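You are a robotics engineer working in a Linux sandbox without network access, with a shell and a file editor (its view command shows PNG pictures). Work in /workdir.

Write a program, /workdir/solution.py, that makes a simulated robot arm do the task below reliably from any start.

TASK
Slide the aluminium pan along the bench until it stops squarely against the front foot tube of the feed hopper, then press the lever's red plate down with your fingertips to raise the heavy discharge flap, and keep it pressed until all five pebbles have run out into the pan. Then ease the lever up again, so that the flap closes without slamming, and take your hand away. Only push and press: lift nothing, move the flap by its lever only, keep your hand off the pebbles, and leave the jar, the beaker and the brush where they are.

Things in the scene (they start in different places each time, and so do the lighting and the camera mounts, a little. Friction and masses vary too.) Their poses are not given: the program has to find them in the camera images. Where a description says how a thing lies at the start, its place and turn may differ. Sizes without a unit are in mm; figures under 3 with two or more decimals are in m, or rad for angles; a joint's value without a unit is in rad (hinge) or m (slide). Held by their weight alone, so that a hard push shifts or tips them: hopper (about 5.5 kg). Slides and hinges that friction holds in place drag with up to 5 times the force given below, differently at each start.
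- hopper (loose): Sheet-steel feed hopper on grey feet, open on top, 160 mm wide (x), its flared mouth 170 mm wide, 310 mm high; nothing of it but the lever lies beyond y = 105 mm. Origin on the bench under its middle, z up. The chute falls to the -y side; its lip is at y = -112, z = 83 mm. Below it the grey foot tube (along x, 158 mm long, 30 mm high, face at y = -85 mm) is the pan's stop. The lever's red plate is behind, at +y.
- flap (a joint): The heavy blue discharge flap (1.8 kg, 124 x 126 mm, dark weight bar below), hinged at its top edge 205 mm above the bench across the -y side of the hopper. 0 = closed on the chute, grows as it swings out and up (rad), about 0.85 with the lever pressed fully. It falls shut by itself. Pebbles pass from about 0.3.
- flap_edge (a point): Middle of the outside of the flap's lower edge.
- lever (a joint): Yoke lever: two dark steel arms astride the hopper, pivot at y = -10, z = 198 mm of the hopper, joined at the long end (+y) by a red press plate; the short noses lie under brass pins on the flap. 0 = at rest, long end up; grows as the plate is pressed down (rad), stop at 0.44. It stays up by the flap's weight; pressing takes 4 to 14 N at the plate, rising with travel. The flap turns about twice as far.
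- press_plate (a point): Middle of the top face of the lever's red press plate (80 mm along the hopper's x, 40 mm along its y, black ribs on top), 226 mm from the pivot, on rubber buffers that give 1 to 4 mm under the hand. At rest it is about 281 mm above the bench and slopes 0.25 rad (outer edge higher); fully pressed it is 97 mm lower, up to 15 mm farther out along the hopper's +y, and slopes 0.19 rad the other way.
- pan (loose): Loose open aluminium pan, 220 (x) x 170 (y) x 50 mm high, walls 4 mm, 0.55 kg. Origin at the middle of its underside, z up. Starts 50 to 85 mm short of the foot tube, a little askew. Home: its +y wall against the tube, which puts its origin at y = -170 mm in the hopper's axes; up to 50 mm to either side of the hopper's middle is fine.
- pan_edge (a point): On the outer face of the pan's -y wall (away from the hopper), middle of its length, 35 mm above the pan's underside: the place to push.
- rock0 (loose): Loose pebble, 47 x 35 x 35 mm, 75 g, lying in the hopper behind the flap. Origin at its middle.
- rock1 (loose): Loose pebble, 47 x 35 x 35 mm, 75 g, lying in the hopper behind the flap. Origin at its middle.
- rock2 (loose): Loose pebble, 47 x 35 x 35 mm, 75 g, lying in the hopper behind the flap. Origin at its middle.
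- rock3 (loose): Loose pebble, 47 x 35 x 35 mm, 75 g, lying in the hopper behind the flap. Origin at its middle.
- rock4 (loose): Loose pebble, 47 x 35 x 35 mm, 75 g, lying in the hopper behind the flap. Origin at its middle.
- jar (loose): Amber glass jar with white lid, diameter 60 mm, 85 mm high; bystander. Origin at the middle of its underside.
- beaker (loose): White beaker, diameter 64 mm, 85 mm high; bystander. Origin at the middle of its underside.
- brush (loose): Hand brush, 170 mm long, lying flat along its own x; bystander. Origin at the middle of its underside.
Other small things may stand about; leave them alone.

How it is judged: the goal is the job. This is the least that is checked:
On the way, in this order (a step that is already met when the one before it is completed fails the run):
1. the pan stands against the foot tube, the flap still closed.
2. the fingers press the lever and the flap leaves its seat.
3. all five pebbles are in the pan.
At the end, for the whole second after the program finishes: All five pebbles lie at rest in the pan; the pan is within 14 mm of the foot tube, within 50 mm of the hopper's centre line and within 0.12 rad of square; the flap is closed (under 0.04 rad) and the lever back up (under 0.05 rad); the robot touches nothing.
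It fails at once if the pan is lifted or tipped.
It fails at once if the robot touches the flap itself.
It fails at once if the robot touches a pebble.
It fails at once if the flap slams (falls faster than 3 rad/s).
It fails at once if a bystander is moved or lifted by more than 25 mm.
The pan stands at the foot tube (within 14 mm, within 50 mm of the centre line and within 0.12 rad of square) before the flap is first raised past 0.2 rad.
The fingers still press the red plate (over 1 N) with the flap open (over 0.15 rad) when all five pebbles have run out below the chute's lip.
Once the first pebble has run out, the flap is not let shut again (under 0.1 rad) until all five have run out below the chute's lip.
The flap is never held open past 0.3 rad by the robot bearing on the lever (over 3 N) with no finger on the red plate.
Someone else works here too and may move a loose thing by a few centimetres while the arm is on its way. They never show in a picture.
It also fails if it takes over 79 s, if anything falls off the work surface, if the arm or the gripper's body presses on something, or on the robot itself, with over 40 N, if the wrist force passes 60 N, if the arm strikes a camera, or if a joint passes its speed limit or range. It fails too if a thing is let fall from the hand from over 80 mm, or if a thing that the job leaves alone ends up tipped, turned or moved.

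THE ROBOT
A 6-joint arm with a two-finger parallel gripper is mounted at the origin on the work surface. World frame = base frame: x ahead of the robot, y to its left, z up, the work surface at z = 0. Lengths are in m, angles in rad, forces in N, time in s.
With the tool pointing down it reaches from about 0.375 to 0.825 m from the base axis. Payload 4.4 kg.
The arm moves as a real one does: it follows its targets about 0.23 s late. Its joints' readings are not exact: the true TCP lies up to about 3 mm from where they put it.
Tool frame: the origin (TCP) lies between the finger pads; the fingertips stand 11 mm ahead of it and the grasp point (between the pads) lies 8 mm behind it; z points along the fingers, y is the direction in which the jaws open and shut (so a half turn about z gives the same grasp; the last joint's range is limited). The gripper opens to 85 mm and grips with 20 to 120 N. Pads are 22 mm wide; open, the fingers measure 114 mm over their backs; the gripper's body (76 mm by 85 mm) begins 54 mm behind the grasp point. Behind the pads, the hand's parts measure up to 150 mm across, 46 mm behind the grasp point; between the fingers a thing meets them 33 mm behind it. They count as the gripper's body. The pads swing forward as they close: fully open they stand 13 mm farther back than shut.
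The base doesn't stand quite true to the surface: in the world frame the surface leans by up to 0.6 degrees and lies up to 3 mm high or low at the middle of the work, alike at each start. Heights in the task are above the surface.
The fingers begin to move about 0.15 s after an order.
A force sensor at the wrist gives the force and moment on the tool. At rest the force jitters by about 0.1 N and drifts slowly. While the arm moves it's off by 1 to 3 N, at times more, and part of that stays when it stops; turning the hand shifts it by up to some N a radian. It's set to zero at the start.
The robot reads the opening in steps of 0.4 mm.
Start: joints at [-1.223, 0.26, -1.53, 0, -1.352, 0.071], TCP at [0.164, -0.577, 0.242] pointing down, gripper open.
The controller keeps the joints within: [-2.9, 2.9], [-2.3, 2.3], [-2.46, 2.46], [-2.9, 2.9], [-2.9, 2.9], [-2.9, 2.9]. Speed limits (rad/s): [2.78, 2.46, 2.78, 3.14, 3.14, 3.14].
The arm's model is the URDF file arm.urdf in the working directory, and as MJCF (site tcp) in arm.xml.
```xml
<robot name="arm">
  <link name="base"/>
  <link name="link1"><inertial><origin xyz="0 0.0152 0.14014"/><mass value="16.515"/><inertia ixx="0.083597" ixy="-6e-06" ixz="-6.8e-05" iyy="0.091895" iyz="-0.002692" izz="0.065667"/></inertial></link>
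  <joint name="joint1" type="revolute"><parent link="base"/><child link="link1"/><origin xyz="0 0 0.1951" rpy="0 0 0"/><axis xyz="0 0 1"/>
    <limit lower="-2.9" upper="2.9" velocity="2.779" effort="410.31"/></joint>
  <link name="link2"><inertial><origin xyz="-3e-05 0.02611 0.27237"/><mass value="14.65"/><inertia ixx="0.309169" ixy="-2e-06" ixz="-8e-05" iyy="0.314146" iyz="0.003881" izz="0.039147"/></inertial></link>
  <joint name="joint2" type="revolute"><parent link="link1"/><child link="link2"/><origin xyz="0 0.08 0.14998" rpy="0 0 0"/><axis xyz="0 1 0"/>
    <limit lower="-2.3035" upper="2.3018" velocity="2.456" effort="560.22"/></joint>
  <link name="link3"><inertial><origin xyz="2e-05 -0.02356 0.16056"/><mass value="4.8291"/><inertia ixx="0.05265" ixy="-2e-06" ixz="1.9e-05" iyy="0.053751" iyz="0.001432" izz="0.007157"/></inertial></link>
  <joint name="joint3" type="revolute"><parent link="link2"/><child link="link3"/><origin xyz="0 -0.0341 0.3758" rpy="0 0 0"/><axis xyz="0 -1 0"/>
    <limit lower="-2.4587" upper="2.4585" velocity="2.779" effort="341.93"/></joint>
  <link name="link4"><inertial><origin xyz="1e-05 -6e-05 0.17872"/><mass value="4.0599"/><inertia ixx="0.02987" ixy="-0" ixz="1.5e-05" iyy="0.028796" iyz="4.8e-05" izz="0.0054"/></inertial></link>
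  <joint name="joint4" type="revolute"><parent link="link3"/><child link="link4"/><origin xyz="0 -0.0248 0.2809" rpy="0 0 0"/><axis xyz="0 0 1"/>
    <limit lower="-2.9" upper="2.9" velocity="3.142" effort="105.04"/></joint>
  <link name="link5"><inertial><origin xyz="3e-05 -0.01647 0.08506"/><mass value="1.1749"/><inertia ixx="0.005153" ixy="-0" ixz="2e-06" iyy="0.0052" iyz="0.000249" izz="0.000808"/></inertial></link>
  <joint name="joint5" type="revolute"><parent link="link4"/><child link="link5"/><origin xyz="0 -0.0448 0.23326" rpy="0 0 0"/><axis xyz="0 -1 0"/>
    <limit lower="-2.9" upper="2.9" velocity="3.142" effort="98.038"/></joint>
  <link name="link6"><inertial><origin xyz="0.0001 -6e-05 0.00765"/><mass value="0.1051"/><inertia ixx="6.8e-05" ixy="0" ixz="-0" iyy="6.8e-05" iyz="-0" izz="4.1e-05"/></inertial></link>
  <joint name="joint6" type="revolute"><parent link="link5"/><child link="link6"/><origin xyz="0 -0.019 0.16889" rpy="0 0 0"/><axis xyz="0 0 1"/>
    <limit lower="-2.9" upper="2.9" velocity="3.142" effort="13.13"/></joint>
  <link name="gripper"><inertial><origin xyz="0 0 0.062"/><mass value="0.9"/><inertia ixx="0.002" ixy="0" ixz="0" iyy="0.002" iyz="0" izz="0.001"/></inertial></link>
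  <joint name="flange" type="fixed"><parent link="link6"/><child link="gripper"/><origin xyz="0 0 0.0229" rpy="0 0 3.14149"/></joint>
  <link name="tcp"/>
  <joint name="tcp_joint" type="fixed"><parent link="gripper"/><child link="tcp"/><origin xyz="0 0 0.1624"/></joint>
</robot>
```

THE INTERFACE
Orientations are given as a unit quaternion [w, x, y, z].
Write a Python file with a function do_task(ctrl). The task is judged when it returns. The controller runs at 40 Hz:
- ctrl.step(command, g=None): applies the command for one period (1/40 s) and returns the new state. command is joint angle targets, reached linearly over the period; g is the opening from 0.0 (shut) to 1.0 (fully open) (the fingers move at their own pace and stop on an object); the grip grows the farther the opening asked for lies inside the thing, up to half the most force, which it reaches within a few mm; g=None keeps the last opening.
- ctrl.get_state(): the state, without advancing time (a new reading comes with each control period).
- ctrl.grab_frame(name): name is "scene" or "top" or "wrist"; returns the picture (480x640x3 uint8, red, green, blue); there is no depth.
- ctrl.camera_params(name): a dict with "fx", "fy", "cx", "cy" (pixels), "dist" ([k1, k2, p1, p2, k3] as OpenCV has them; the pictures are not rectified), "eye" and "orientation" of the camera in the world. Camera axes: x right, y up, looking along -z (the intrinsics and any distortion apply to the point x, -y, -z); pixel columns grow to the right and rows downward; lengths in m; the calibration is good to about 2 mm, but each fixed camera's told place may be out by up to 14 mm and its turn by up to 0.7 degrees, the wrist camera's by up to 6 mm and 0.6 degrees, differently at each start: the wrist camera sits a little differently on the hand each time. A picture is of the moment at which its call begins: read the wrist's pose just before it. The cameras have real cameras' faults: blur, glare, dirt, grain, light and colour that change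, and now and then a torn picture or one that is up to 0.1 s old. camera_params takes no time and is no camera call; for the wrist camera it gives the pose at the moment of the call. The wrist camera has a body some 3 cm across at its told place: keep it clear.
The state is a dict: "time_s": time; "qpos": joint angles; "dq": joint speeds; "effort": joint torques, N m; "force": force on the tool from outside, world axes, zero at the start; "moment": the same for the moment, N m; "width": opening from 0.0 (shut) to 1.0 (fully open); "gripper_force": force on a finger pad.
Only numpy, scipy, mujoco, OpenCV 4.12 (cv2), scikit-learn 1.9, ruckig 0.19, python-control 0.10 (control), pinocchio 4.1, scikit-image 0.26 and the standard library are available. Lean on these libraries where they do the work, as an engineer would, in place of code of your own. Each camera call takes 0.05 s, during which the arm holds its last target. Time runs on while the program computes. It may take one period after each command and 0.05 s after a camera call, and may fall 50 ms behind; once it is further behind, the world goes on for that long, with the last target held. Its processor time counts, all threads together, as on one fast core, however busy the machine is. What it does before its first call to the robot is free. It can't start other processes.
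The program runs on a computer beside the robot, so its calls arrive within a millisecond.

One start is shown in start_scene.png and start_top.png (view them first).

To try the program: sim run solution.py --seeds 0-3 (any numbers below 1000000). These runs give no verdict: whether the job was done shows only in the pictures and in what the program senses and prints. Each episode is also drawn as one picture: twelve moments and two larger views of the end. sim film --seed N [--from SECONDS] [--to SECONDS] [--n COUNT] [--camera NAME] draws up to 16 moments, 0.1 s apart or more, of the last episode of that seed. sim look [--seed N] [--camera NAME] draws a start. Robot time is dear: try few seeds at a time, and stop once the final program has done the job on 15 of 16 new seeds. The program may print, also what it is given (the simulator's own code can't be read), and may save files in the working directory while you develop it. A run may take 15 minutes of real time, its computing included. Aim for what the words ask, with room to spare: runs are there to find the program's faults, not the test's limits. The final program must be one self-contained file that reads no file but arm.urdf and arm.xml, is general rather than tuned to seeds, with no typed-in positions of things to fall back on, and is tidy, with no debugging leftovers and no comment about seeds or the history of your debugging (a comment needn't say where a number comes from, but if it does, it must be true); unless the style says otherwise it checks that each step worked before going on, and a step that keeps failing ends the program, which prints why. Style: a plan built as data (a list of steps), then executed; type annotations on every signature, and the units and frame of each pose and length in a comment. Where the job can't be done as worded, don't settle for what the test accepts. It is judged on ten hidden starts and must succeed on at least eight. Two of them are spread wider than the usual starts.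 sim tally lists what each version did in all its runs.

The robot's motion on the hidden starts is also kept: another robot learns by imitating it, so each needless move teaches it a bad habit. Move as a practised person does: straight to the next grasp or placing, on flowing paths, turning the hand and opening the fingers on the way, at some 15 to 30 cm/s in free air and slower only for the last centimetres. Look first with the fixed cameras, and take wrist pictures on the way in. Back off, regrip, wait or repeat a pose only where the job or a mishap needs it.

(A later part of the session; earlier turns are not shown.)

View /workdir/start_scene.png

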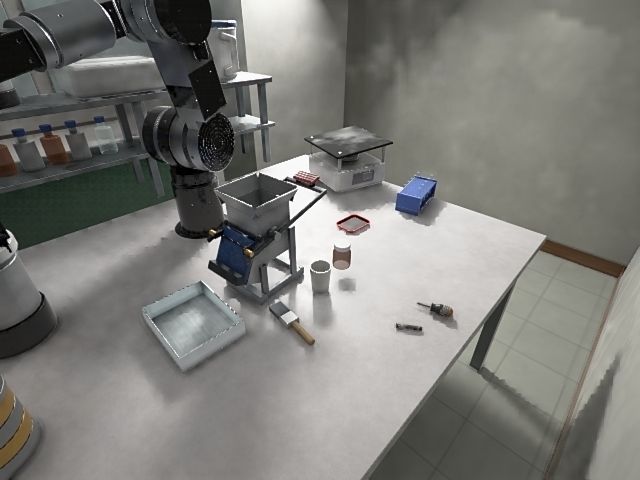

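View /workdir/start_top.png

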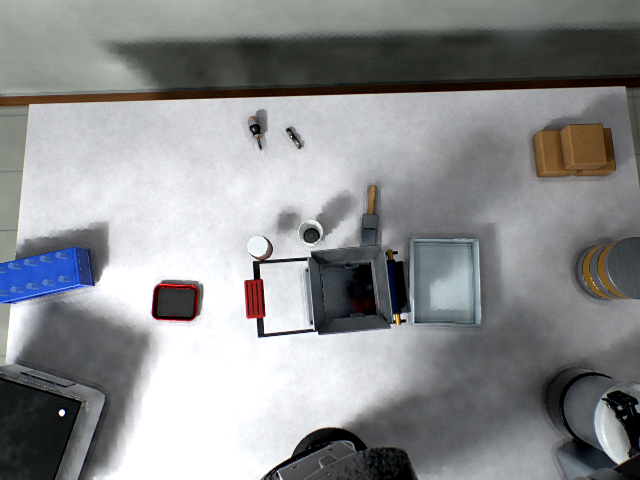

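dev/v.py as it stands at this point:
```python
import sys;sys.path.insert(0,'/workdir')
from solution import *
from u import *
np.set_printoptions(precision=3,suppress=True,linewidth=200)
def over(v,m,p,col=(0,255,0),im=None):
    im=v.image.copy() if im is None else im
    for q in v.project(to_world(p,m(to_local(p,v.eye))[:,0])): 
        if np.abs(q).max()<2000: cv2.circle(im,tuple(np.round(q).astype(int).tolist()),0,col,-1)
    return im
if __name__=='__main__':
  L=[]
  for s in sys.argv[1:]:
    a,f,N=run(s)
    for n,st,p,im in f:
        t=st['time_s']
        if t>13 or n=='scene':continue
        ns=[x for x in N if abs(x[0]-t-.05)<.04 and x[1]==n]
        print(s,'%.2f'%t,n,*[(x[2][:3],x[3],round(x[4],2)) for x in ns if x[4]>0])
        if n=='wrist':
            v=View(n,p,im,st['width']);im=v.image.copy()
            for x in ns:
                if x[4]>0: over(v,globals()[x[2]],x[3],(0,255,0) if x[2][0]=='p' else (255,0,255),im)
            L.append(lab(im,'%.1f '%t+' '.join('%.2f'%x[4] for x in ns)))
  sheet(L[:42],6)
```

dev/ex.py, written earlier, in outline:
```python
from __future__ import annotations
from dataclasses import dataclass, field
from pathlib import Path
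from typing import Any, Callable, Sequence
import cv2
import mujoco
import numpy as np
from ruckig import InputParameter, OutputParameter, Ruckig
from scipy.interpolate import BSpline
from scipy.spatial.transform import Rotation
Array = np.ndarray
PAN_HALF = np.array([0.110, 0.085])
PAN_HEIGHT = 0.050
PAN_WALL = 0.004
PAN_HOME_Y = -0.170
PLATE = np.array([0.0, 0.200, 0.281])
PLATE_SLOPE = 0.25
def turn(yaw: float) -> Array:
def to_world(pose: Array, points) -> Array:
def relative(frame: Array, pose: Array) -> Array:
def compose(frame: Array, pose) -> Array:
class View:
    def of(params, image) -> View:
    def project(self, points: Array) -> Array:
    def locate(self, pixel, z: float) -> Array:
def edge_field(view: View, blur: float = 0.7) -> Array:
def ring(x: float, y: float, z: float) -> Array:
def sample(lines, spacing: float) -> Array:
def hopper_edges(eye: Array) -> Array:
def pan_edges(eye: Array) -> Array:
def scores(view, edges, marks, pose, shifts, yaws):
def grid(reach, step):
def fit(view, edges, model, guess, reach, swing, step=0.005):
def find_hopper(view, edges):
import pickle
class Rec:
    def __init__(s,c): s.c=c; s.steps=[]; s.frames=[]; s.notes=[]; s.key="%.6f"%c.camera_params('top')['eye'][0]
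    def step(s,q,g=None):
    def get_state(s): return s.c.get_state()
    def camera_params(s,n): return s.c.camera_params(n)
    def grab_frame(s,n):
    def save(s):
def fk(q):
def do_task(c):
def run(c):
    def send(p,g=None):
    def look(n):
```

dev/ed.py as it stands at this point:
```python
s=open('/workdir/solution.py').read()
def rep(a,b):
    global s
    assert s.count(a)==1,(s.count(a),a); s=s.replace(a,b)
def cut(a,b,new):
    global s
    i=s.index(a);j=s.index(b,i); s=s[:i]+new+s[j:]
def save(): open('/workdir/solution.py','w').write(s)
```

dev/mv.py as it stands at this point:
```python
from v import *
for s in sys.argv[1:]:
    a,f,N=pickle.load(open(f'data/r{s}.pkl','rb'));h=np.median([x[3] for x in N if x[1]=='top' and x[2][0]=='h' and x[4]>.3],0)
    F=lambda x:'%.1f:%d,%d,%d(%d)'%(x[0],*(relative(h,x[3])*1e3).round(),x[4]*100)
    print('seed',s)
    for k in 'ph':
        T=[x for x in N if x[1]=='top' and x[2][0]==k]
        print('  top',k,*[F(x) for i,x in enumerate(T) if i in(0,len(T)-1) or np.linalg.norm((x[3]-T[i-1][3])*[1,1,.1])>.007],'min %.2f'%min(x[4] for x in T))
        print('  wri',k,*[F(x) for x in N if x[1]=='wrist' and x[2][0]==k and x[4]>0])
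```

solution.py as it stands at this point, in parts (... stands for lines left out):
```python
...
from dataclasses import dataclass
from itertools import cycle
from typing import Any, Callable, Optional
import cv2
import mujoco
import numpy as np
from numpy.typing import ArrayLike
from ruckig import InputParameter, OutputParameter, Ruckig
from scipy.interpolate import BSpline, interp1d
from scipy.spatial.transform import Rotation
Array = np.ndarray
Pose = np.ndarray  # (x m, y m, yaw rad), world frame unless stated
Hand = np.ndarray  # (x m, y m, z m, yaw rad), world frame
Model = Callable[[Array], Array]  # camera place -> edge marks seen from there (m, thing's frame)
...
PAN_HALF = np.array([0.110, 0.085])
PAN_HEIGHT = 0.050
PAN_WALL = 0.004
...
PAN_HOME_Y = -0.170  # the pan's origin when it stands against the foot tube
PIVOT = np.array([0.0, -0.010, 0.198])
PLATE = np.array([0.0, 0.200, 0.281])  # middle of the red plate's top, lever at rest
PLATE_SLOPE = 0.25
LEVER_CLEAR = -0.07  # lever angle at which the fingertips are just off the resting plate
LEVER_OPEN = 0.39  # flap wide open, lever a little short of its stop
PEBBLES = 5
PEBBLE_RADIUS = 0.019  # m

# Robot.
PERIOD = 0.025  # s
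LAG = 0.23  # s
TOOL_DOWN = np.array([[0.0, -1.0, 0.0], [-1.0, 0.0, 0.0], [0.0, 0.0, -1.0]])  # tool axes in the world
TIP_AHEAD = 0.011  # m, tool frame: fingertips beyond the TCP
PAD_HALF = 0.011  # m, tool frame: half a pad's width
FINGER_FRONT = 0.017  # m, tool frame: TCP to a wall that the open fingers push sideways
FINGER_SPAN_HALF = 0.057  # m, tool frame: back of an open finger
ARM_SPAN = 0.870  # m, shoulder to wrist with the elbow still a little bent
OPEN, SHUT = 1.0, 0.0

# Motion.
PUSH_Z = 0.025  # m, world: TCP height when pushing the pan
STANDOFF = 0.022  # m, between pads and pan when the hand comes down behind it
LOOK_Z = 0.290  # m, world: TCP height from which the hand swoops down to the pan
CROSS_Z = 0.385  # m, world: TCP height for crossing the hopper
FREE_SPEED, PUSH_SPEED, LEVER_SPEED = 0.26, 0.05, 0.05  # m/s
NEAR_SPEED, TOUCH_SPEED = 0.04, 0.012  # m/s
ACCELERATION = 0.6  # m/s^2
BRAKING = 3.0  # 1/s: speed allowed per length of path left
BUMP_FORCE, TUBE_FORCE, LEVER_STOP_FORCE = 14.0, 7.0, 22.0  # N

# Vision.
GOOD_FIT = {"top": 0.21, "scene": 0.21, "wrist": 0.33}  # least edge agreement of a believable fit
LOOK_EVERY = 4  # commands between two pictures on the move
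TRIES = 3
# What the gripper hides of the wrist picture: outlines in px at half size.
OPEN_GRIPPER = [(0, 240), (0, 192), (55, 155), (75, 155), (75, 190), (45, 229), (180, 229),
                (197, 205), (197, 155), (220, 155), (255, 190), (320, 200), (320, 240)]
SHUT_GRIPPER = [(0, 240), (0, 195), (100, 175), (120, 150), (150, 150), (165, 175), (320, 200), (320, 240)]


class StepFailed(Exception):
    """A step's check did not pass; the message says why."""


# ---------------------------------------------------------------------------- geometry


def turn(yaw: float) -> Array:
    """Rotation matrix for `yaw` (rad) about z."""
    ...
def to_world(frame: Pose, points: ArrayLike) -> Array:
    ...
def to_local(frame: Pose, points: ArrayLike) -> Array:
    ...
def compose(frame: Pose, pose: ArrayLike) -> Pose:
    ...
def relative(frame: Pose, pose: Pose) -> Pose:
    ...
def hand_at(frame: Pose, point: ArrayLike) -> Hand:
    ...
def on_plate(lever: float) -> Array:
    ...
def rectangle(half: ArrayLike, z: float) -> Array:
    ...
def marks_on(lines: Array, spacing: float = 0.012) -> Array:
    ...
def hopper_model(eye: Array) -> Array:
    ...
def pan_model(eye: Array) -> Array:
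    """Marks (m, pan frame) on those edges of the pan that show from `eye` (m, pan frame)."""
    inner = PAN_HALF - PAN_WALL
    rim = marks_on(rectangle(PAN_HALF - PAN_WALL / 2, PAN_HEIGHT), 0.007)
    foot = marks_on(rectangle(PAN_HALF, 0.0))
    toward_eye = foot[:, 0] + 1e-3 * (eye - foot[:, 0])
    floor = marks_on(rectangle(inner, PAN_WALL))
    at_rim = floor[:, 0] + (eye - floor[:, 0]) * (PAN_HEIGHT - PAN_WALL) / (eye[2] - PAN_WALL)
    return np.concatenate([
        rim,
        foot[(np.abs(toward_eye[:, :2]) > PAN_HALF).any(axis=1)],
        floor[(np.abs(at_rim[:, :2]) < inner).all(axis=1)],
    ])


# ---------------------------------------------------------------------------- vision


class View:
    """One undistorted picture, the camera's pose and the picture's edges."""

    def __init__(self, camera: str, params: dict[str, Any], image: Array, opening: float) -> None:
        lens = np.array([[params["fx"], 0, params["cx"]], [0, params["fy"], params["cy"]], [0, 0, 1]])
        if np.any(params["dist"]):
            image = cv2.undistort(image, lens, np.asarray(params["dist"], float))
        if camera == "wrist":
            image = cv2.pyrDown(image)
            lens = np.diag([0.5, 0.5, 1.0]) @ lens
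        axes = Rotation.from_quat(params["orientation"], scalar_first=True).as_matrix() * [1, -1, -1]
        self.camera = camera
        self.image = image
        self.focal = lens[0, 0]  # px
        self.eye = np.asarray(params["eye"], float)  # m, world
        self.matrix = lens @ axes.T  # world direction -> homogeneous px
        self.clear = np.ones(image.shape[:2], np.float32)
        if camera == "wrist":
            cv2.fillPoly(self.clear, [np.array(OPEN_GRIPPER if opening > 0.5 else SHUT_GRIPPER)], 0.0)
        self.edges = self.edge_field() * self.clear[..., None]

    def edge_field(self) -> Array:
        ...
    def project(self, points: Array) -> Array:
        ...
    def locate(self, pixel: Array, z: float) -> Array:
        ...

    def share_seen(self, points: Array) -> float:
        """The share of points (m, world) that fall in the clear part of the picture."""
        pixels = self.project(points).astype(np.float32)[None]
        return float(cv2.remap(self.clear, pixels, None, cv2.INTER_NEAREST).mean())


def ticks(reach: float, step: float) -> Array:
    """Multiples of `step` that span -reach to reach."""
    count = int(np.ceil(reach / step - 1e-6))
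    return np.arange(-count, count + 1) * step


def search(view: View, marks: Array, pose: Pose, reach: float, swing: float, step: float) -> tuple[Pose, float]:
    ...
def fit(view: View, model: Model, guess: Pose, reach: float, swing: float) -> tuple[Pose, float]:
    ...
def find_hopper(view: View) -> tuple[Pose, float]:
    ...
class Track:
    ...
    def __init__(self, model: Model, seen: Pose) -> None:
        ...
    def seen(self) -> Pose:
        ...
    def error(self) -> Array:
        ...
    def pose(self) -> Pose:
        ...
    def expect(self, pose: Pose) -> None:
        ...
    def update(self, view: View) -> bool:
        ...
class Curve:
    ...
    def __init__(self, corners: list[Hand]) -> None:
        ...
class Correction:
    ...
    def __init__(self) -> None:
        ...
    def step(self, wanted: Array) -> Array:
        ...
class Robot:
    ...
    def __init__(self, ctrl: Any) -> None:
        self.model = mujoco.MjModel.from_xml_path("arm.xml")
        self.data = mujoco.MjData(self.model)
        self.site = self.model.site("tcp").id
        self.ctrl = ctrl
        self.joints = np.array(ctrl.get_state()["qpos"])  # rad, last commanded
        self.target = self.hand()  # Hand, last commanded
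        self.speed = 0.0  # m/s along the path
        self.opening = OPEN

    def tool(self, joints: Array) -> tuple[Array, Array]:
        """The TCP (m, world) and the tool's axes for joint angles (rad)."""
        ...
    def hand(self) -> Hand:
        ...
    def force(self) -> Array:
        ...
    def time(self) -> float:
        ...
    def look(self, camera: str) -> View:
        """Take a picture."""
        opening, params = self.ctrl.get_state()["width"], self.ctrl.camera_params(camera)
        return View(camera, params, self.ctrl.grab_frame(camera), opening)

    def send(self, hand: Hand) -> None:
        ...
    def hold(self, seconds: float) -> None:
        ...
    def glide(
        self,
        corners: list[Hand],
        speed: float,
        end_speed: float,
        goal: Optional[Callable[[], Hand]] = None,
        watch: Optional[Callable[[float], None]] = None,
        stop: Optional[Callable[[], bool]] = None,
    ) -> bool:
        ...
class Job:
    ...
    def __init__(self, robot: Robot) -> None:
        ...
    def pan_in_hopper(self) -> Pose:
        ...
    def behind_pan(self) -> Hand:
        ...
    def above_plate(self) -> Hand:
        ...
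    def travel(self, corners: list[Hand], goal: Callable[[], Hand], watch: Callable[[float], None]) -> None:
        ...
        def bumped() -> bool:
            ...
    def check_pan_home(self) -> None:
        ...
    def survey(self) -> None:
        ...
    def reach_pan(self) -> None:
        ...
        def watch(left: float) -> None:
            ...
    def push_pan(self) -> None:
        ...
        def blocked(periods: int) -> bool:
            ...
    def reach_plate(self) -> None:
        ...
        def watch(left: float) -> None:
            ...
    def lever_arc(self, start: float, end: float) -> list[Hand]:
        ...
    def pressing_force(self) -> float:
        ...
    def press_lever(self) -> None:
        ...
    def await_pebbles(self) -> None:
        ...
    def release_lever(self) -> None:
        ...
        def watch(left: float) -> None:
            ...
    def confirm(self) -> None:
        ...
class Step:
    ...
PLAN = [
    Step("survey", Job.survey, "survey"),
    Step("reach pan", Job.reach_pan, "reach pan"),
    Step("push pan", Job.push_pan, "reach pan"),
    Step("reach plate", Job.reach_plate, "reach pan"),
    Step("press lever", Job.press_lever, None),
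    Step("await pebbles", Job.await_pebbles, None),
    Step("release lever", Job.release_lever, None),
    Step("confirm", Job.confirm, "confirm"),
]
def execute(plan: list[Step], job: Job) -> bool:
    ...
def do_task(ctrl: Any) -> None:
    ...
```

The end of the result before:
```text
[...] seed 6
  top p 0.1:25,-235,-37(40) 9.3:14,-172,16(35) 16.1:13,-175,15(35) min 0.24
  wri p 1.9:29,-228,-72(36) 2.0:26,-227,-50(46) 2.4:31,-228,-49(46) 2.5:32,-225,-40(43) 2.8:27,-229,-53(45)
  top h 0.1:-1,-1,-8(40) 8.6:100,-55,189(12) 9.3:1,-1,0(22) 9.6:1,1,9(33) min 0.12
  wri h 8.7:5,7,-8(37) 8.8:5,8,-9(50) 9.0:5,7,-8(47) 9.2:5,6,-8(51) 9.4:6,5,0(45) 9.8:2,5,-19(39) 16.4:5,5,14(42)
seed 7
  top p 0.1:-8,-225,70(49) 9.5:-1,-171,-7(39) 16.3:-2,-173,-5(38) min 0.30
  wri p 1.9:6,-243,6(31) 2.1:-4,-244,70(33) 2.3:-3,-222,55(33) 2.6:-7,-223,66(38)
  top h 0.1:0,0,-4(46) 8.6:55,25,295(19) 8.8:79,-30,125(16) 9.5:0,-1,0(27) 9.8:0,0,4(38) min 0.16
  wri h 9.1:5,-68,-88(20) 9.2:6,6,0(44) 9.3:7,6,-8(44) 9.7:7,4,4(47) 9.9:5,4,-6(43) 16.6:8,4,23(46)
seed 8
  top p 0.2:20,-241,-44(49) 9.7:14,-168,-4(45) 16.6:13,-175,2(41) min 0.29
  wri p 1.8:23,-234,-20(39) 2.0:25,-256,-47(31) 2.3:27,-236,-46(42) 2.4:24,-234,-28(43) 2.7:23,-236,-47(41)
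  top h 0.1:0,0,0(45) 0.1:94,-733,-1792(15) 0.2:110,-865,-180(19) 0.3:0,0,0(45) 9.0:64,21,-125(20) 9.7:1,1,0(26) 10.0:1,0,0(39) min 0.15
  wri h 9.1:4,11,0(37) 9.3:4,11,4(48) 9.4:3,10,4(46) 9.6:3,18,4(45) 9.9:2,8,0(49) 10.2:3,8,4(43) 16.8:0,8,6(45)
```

```bash
cd /workdir/dev; cat > e3.py <<'E'
from v import *
L=[]
for s in (4,5,7):
    a,f,N=run(s)
    for x in [x for x in N if x[1]=='wrist' and x[2][0]=='p' and x[4]>0][-4:]:
        n,st,p,im=min([y for y in f if y[0]=='wrist'],key=lambda y:abs(y[1]['time_s']+.05-x[0]));v=View(n,p,im,1)
        im=cv2.resize(cv2.normalize(v.image,None,0,255,cv2.NORM_MINMAX),None,fx=2,fy=2)
        for q in v.project(to_world(x[3],pan_model(to_local(x[3],v.eye))[::2,0])): cv2.circle(im,tuple(np.round(q*2+.5).astype(int).tolist()),1,(0,255,0),-1)
        L.append(lab(im[120:,:480],'%d %.1f %.2f'%(s,x[0],x[4])))
sheet(L,4)
L=[]
for s in (0,1,2,4,5,6,7,8):
    a,f,N=run(s);pan=[x for x in N if x[1]=='top' and x[2][0]=='p'][-1][3]
    S=[x for x in f if x[0]=='scene']
    for n,st,p,im in (S[0],S[-1],[x for x in f if x[0]=='top'][-1]):
        c=proj(p,to_world(pan,[0,0.02*(n=='top'),.05]));w=120 if n=='scene' else 140
        L.append(lab(cv2.resize(cv2.getRectSubPix(im,(w,w),tuple(c.round())),(320,320),interpolation=cv2.INTER_CUBIC),str(s)))
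sheet(L,6,'z2.png')
E
python3 e3.py
```

View /workdir/dev/z.png

View /workdir/dev/z2.png

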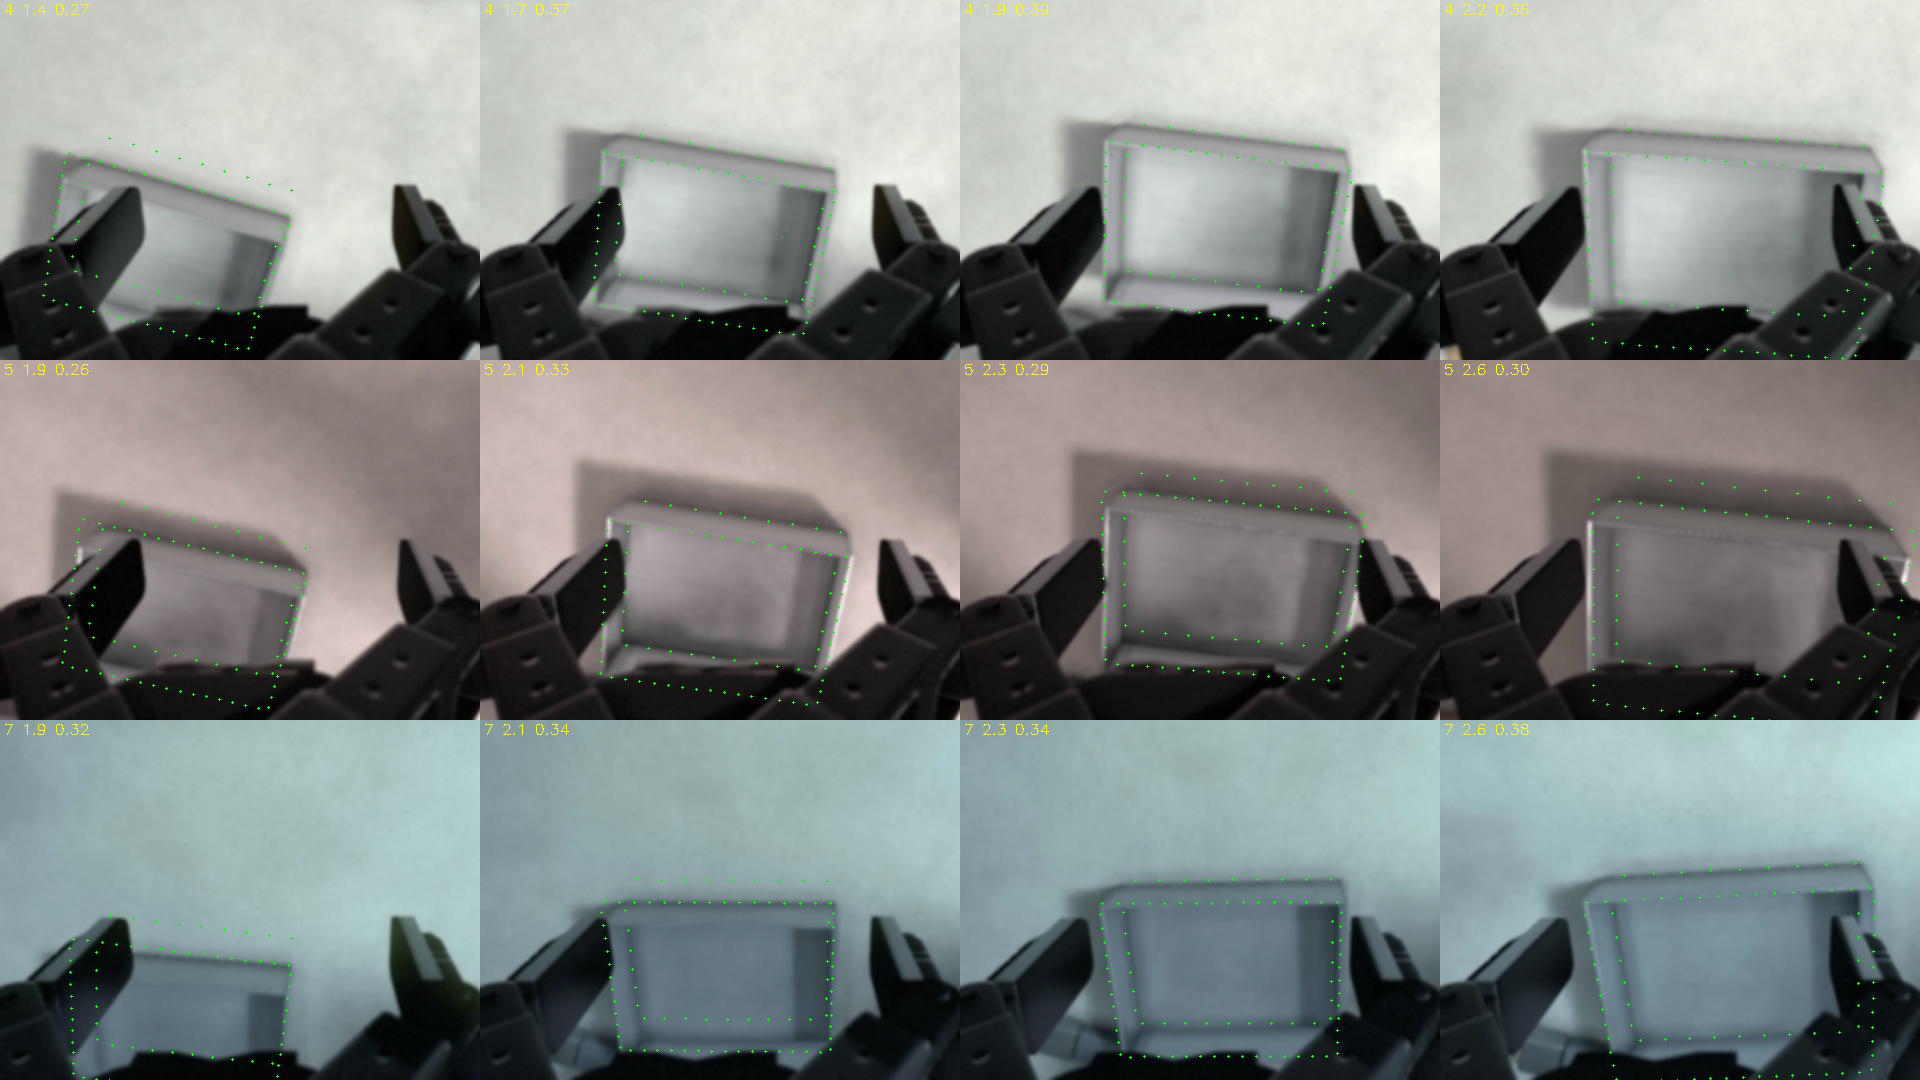

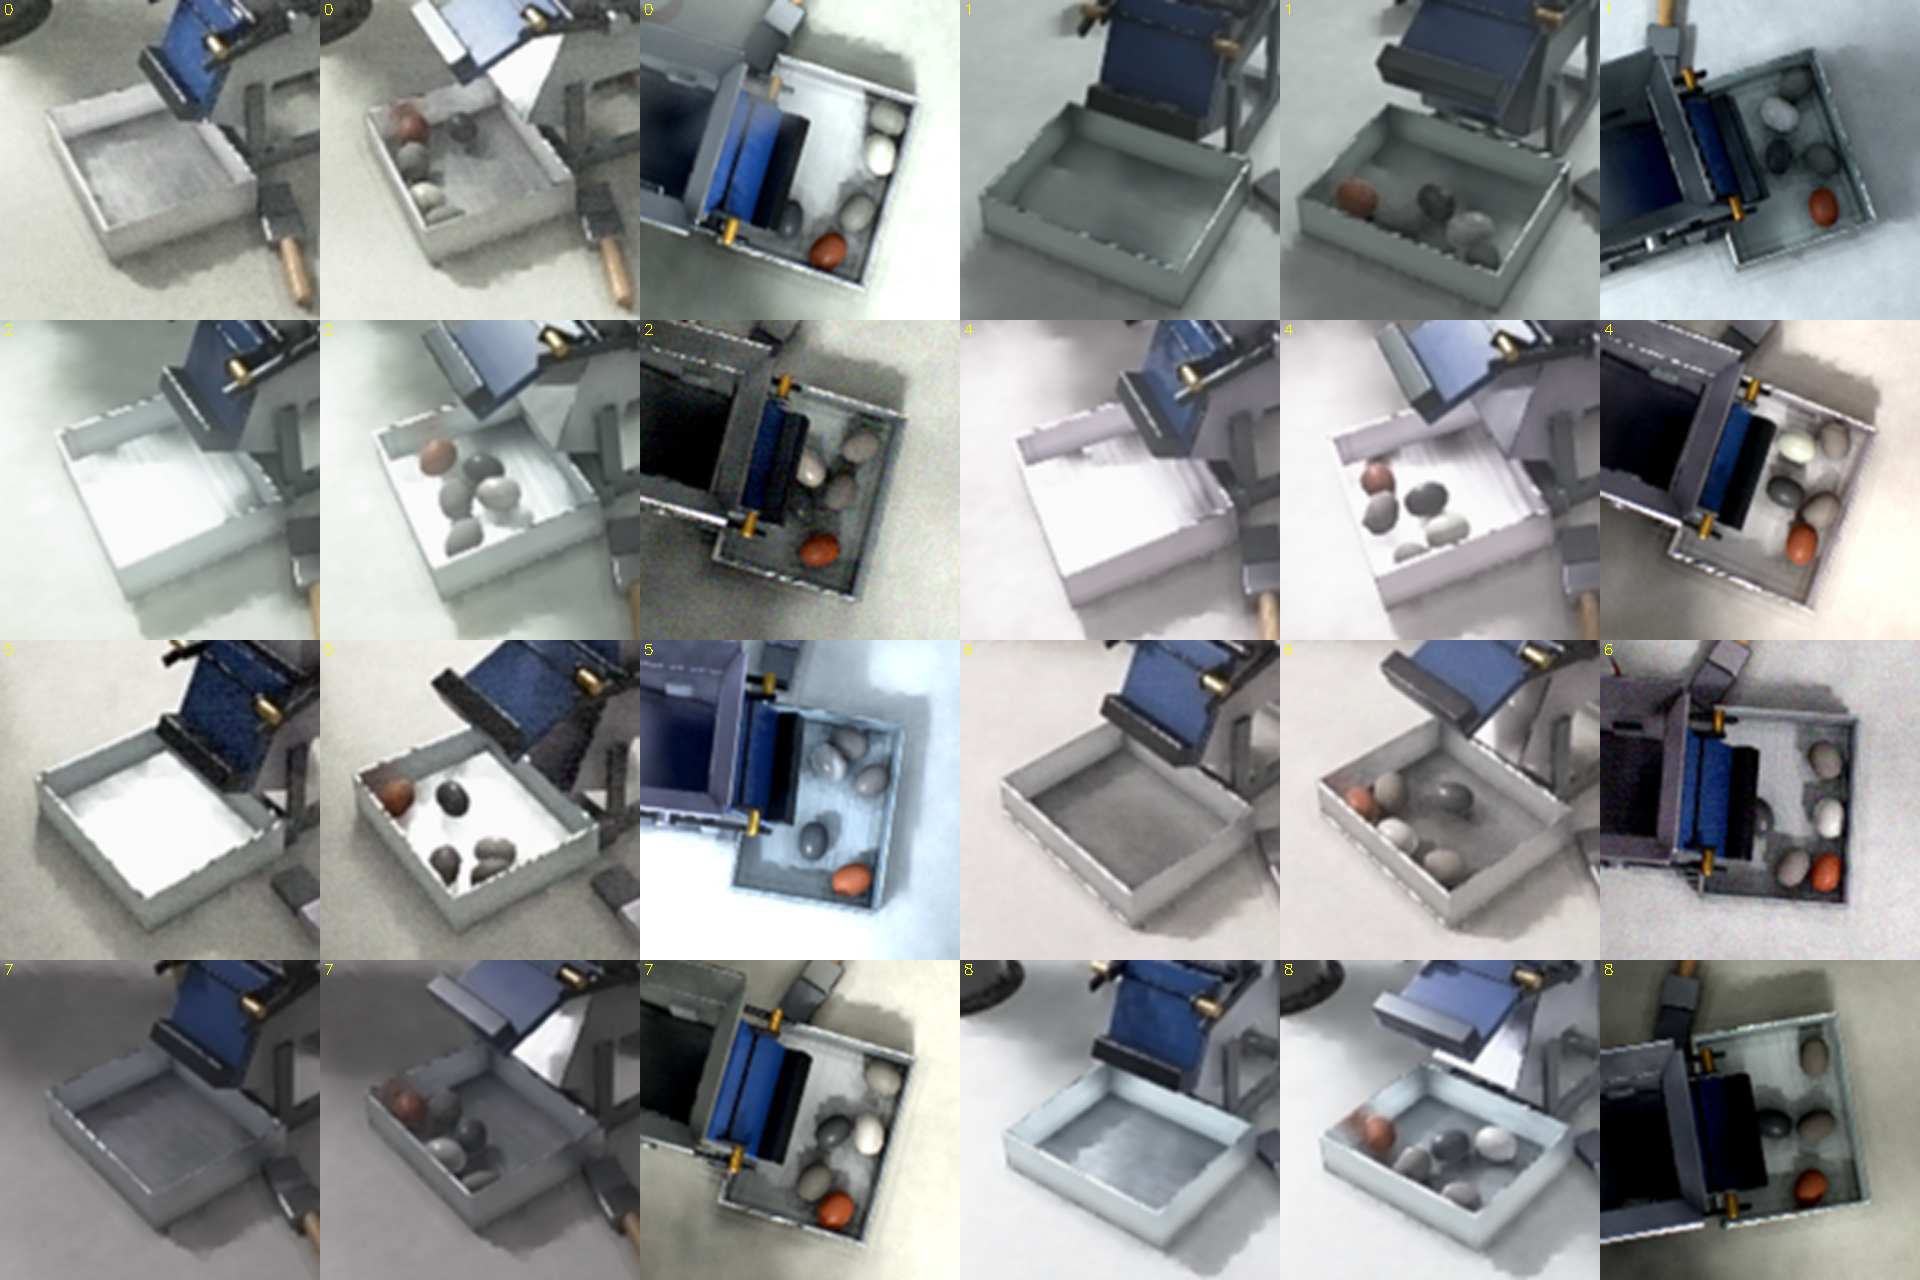

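```bash
cd /workdir/dev; cat > e4.py <<'E'
from v import *
from ex import fk
def gm(im):
    b=im.max(2);d=(b<0.45*np.median(b)).astype('u1');d[:135]=0
    d=cv2.morphologyEx(d,cv2.MORPH_OPEN,np.ones((5,5),'u1'));_,l=cv2.connectedComponents(d);return (np.isin(l,l[-3])&(d>0))
L=[]
for s in (0,1,2,4,5,6,7,8,9):
    a,f,N=run(s);O=[]
    for n,st,p,im in [x for x in f if x[0]=='wrist' and 1.1<x[1]['time_s']<3.5]:
        v=View(n,p,im,1);m=gm(v.image);x,R=fk(st['qpos']);T=[]
        for sl in(slice(0,135),slice(135,320)):
            r,c=np.nonzero(m[:,sl]);k=r<r.min()+20;T.append(v.locate(np.array([(c[k].max() if sl.start==0 else c[k].min())+sl.start,r.min()]),x[2]))
        T=(np.array(T)-x)@R@TOOL_DOWN.T;O.append([*T.mean(0)[:2],T[0,0]-T[1,0]])
        im=v.image.copy();im[m]=(0,90,0)
        if len(O) in(1,4):L.append(im)
    print(s,np.median(O,0)*1e3,np.std(O,0)*1e3)
sheet(L,6)
E
python3 e4.py
```

View /workdir/dev/z.png

```text
0 [-1.374 -2.294 87.271] [0.163 0.149 0.263]
1 [ 4.223 -3.039 86.998] [1.902 2.894 3.615]
2 [-0.848 -2.657 85.709] [ 8.53   1.406 17.044]
4 [ -0.335 -10.363  83.269] [0.158 0.27  0.282]
5 [ -1.487 -12.552  84.797] [0.051 0.138 0.032]
6 [-1.191 -4.15  88.857] [1.205 2.436 2.335]
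7 [ 1.852 -5.609 86.731] [0.169 0.493 0.463]
8 [ 2.409 -4.896 86.661] [0.188 0.142 0.236]
9 [-2.017 -5.638 87.264] [0.264 2.459 0.514]
```

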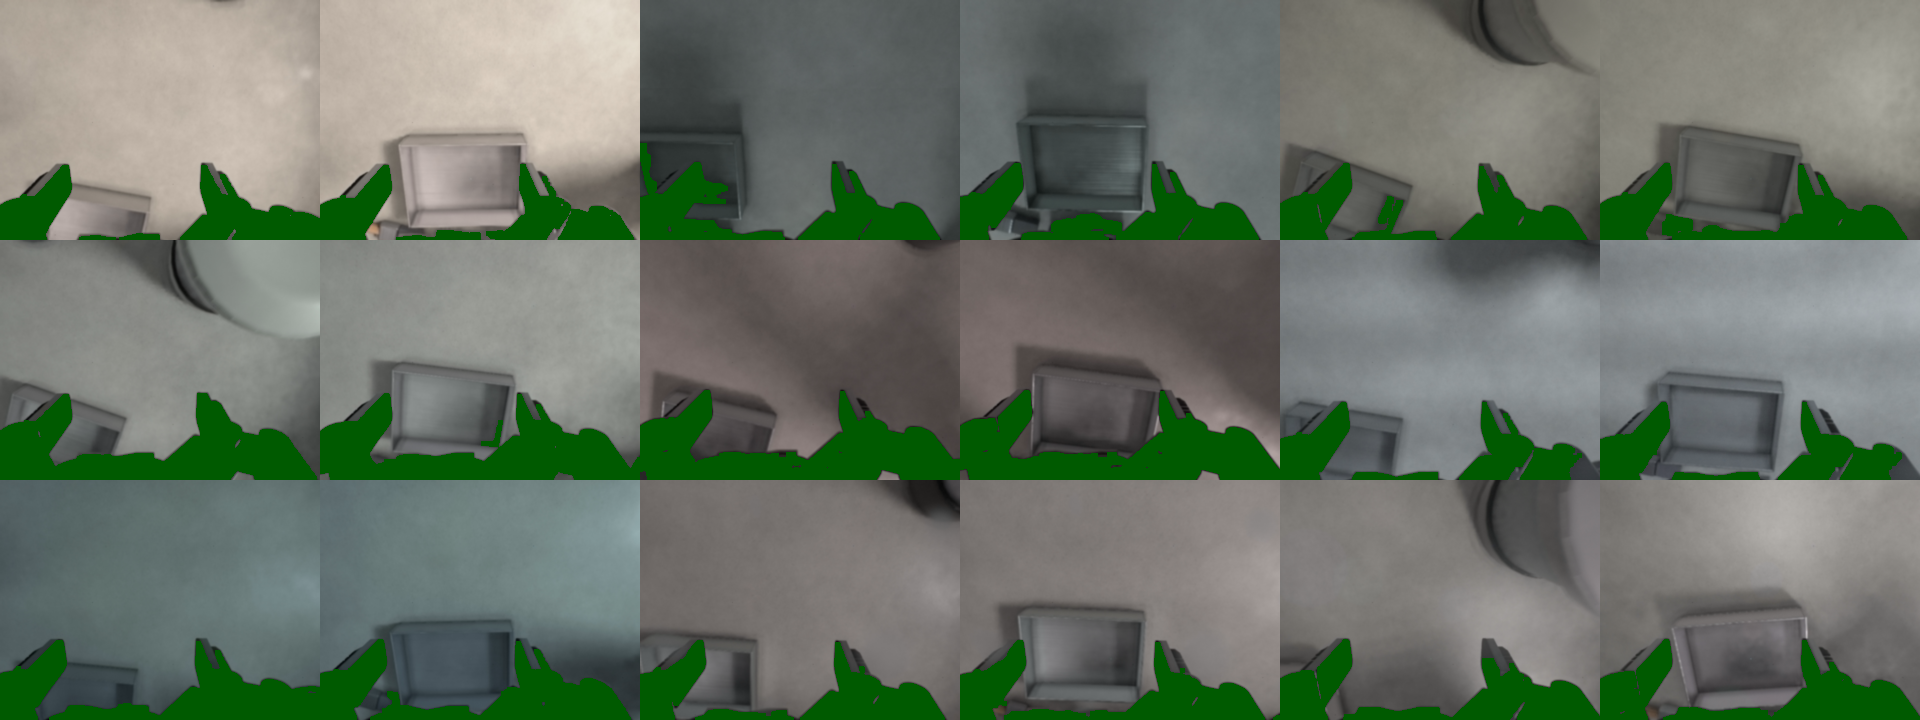

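```bash
cd /workdir/dev; python3 - <<'E'
from ed import *
cut('# What the gripper hides','\n\nclass StepFailed','')
rep('image: Array, opening: float) -> None','image: Array) -> None')
cut('        self.clear = np.ones','        self.edges =','''        self.gripper = gripper_in(image) if camera == "wrist" else np.zeros(image.shape[:2], np.uint8)
        self.clear = 1 - cv2.dilate(self.gripper, np.ones((9, 9), np.uint8)).astype(np.float32)
''')
rep('class View:','''def gripper_in(image: Array) -> Array:
    """Mask of the black gripper, which reaches into a wrist picture from below."""
    brightness = image.max(axis=2)
    dark = (brightness < 0.45 * np.median(brightness)).astype(np.uint8)
    dark[: int(0.57 * len(dark))] = 0
    dark = cv2.morphologyEx(dark, cv2.MORPH_OPEN, np.ones((5, 5), np.uint8))
    _, labels = cv2.connectedComponents(dark)
    return dark * np.isin(labels, labels[-3])


class View:''')
rep('def ticks(','''def mount_error(view: View, hand: Hand) -> Optional[Array]:
    """How far off (m, level axes of `hand`) the open fingertips show in a wrist view, if they show."""
    tips = []
    between = view.project(hand[:3])[0]  # px
    rows, columns = np.nonzero(view.gripper)
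    for side in (columns < between, columns > between):
        if not side.any():
            return None
        top = rows[side].min()
        pad = columns[side & (rows < top + 20)]
        tips.append(view.locate(np.array([pad[np.abs(pad - between).argmin()], top]), hand[2]))
    left, right = (np.array(tips) - hand[:3]) @ turn(hand[3]) - OPEN_TIPS
    if np.linalg.norm(left - right) > 0.007 or np.linalg.norm(left) > 0.012:
        return None
    return (left + right) / 2


def ticks(''')
rep('ARM_SPAN = ','''# m, level axes of the hand: the open pads' inner corners as the wrist camera shows them on average.
OPEN_TIPS = np.array([[0.043, -0.006, 0.0], [-0.043, -0.006, 0.0]])
ARM_SPAN = ''')
cut('        """Take a picture."""','    def send','''        """Take a picture; the wrist camera's place is corrected by where it sees the fingertips."""
        hand, params = self.hand(), self.ctrl.camera_params(camera)
        view = View(camera, params, self.ctrl.grab_frame(camera))
        if camera == "wrist":
            if self.opening == OPEN and (error := mount_error(view, hand)) is not None:
                self.mount_errors.append(error)
            if self.mount_errors:
                view.eye = view.eye - turn(hand[3]) @ np.median(self.mount_errors, axis=0)
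        return view

''')
rep('''        self.opening = OPEN

''','''        self.opening = OPEN
        self.mount_errors: list[Array] = []  # m, level axes of the hand

''')
rep('foot = marks_on(rectangle(PAN_HALF, 0.0))','foot = marks_on(rectangle(PAN_HALF, 0.0), 0.007)')
rep('FINGER_FRONT = 0.017','FINGER_FRONT = 0.015')
save()
E
sed -i 's/View(n,p,im,[^)]*)/View(n,p,im)/' v.py e2.py e3.py
cat > e5.py <<'E'
from v import *
from ex import fk
import solution
def mk(P):
    P=np.array(P)/1e3
    tilt = Rotation.from_euler("x", PLATE_SLOPE).as_matrix()
    ribs = [[[-0.035, y, 0.0], [0.035, y, 0.0]] for y in (-3*P[7],-P[7],P[7],3*P[7])]
    plate = np.concatenate([rectangle([0.040, 0.020], 0.0), ribs]) @ tilt.T + PLATE
    half = np.array([[[P[0], -0.070, 0.310], [P[0], 0.070, 0.310]],[[0.000, P[1], 0.310], [0.070, P[1], 0.310]],[[0.000, P[2], 0.310], [0.070, P[2], 0.310]],
        [[P[3], 0.115, 0.237], [P[3], 0.198, 0.259]],[[P[4], 0.115, 0.225], [P[4], 0.185, 0.243]],[[0.048, P[5], 0.260], [0.080, P[5], 0.260]],[[0.048, P[6], 0.250], [0.072, P[6], 0.250]]])
    M=marks_on(np.concatenate([plate, half, half * [-1, 1, 1]]), 0.010);return lambda e:M
V=[]
for s in (0,1,2,4,5,6,7,8):
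    a,f,N=run(s);h=np.median([x[3] for x in N if x[1]=='top' and x[2][0]=='h' and x[4]>.3],0);p0=[x[3] for x in N if x[2][0]=='p'][0];E=[];o=[]
    V.append((View(f[0][0],*f[0][2:]),h))
    for n,st,p,im in f:
        if n!='wrist':continue
        v=View(n,p,im);x,R=fk(st['qpos']);hd=np.r_[x,Rotation.from_matrix(R@TOOL_DOWN.T).as_rotvec()[2]]
        e=mount_error(v,hd)
        if e is not None:E.append(e)
        if E:v.eye=v.eye-turn(hd[3])@np.median(E,0)
        q,c=fit(v,pan_model,p0,.07,.25) if st['time_s']<4 else fit(v,hopper_model,h,.07,.25)
        if c:o.append('%d,%d,%d(%d)'%(*relative(h,q)*1e3,c*100))
        if st['time_s']>4 and c>.33:V.append((v,q))
    print(s,len(E),*o)
P=[86,82,-81,81,76,201,189,5]
for it in range(3):
    m=mk(P);V=[(v,fit(v,m,h,.01,.05)[0]) for v,h in V]
    for k in range(8):
        r=[]
        for d in (-2,-1,0,1,2):
            Q=list(P);Q[k]+=d*(.25 if k==7 else 1);M=mk(Q)(0);r.append((np.mean([search(v,M,h,.001,.004,.0005)[1] for v,h in V]),Q))
        c,P=max(r)
    print(P,c)
E
python3 e5.py
```

```bash
cd /workdir/dev; cat > e6.py <<'E'
from v import *
def count(before,after,pan,hop):
    def outline(frame,pts):
        m=np.zeros(after.image.shape[:2],np.uint8);cv2.fillConvexPoly(m,cv2.convexHull(after.project(to_world(frame,pts)).round().astype(np.int32)),1);return m>0
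    inside=outline(pan,rectangle(PAN_HALF-.009,PAN_HEIGHT)[:,0])
    flap=np.concatenate([rectangle([.07,.04],z)[:,0] for z in(.07,.2)])+[0,-.115,0]
    inside&=~outline(hop,flap)
    A,B=(np.log(cv2.GaussianBlur(v.image,(0,0),.8)[inside]+15.) for v in(before,after))
    near=outline(pan,rectangle(PAN_HALF+.1,0)[:,0])
    gain=np.median(np.log(after.image[near]+15.)-np.log(before.image[near]+15.),0)
    d=np.abs(B-A-gain).max(1)
    ch=np.clip(d/max(.1,.4*np.percentile(d,92)),0,1)**2
    px=np.argwhere(inside)[:,::-1]
    C=to_world(pan,[[x,y,.022] for x in ticks(.085,.005) for y in ticks(.06,.005)])
    r=PEBBLE_RADIUS*after.focal/np.linalg.norm(C-after.eye,axis=1)
    from scipy.spatial.distance import cdist
    D=cdist(after.project(C),px)/r[:,None];disc=(D<1).astype('f4');area=disc.sum(1)
    vis=np.zeros(inside.shape);vis[inside]=ch;out=[];free=np.ones(len(C),bool)
    for k in range(7):
        sc=disc@ch/(area+.25*np.pi*r*r)*free;i=sc.argmax();out.append((after.project(C[i]),r[i],sc[i]));ch[D[i]<1.25]=0;free&=np.linalg.norm(C-C[i],axis=1)>.03
    return out,vis
L=[]
for s in sys.argv[1:]:
    a,f,N=run(s);pan=[x for x in N if x[1]=='top' and x[2][0]=='p'][-1][3];h=np.median([x[3] for x in N if x[1]=='top' and x[2][0]=='h' and x[4]>.3],0)
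    S=[View(x[0],*x[2:]) for x in f if x[0]=='scene'];p,c=fit(S[-1],pan_model,pan,.07,.1)
    o,vis=count(S[0],S[-1],p,compose(p,relative(pan,h)));print(s,'%.2f'%c,np.array([x[2] for x in o]))
    c0=S[0].project(to_world(p,[0,0,.04])).round().astype(int)-55
    for im in(S[-1].image,cv2.merge([(vis*255).astype('u1')]*3)):
        im=cv2.resize(im[c0[1]:c0[1]+110,c0[0]:c0[0]+110],None,fx=3,fy=3)
        for k,(u,r,sc) in enumerate(o): cv2.circle(im,tuple(((u-c0)*3+1).astype(int).tolist()),int(r*3),(0,255,0) if k<5 else (255,0,0),1)
        L.append(lab(im,s))
sheet(L,6)
E
python3 e6.py 0 1 2 4 5 6 7 8
```

View /workdir/dev/z.png

```text
0 5 19,-210,56(38) 14,-227,74(50) 13,-229,65(44) 13,-228,65(48) 12,-229,56(46) -6,-1,9(36) -6,-1,4(41) -6,-1,0(39) -6,-3,9(47) -7,-3,24(46)
1 4 16,-249,-21(43) 7,-255,-39(40) 2,-257,-13(43) 1,-259,-4(44) 2,-268,-21(39) 8,-14,8(46) 8,5,4(38) 9,-18,9(48) 8,-17,14(45)
2 5 42,-244,-83(29) -1,-238,-104(43) -3,-237,-109(42) -3,-238,-114(43) -10,-1,-8(38) -10,-2,0(39) -10,-4,-9(39) -11,-4,-8(46) -12,-3,6(44)
4 6 20,-240,-70(43) 22,-240,-78(44) 19,-240,-56(44) 20,-241,-60(43) 19,-240,-60(43) 17,-69,-25(20) 10,4,13(32) 10,3,10(41) 19,2,50(45) 13,4,10(43) 16,5,45(42)
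5 5 -22,-272,-127(32) -27,-272,-118(30) -19,-239,-118(42) -21,-239,-123(42) -24,-237,-109(39) 0,7,5(36) 0,9,-9(38) 0,4,-4(42) 3,2,14(48) 1,5,-4(43) 2,3,26(44)
6 4 30,-229,-65(40) 27,-229,-54(43) 32,-230,-54(46) 31,-227,-50(43) 29,-231,-47(43) 7,7,-18(33) 6,6,-9(41) 6,5,-9(43) 6,4,-9(49) 6,3,0(45) 3,3,-15(39) 5,2,13(42)
7 5 4,-207,28(30) -6,-220,65(43) -5,-221,65(41) -9,-223,74(41) 4,6,0(41) 4,5,0(46) 4,4,0(47) 4,3,4(48) 3,3,-4(45) 5,3,23(46)
8 9 21,-238,-42(37) 23,-239,-44(40) 24,-238,-48(40) 21,-234,-21(43) 20,-238,-48(40) 1,9,-4(41) 1,9,0(43) 0,8,4(45) 0,16,4(46) 0,7,0(49) 0,6,-1(43) -2,6,5(45)
[85, 81, -80, 81, 76, 202, 190, 5.5] 0.3195883237398588
[85, 81, -79, 81, 76, 202, 191, 6.0] 0.32419394590915773
[85, 81, -78, 81, 76, 202, 191, 6.5] 0.32949842770894366
```

```text
0 0.30 [0.803 0.8   0.771 0.568 0.468 0.331 0.261]
1 0.41 [0.801 0.771 0.671 0.634 0.633 0.589 0.226]
2 0.37 [0.802 0.8   0.793 0.788 0.764 0.482 0.39 ]
4 0.32 [0.798 0.788 0.75  0.594 0.44  0.425 0.256]
5 0.31 [0.766 0.753 0.715 0.697 0.133 0.119 0.075]
6 0.36 [0.801 0.765 0.744 0.513 0.459 0.405 0.371]
7 0.35 [0.791 0.784 0.745 0.491 0.341 0.251 0.227]
8 0.45 [0.804 0.802 0.759 0.619 0.452 0.403 0.397]
```

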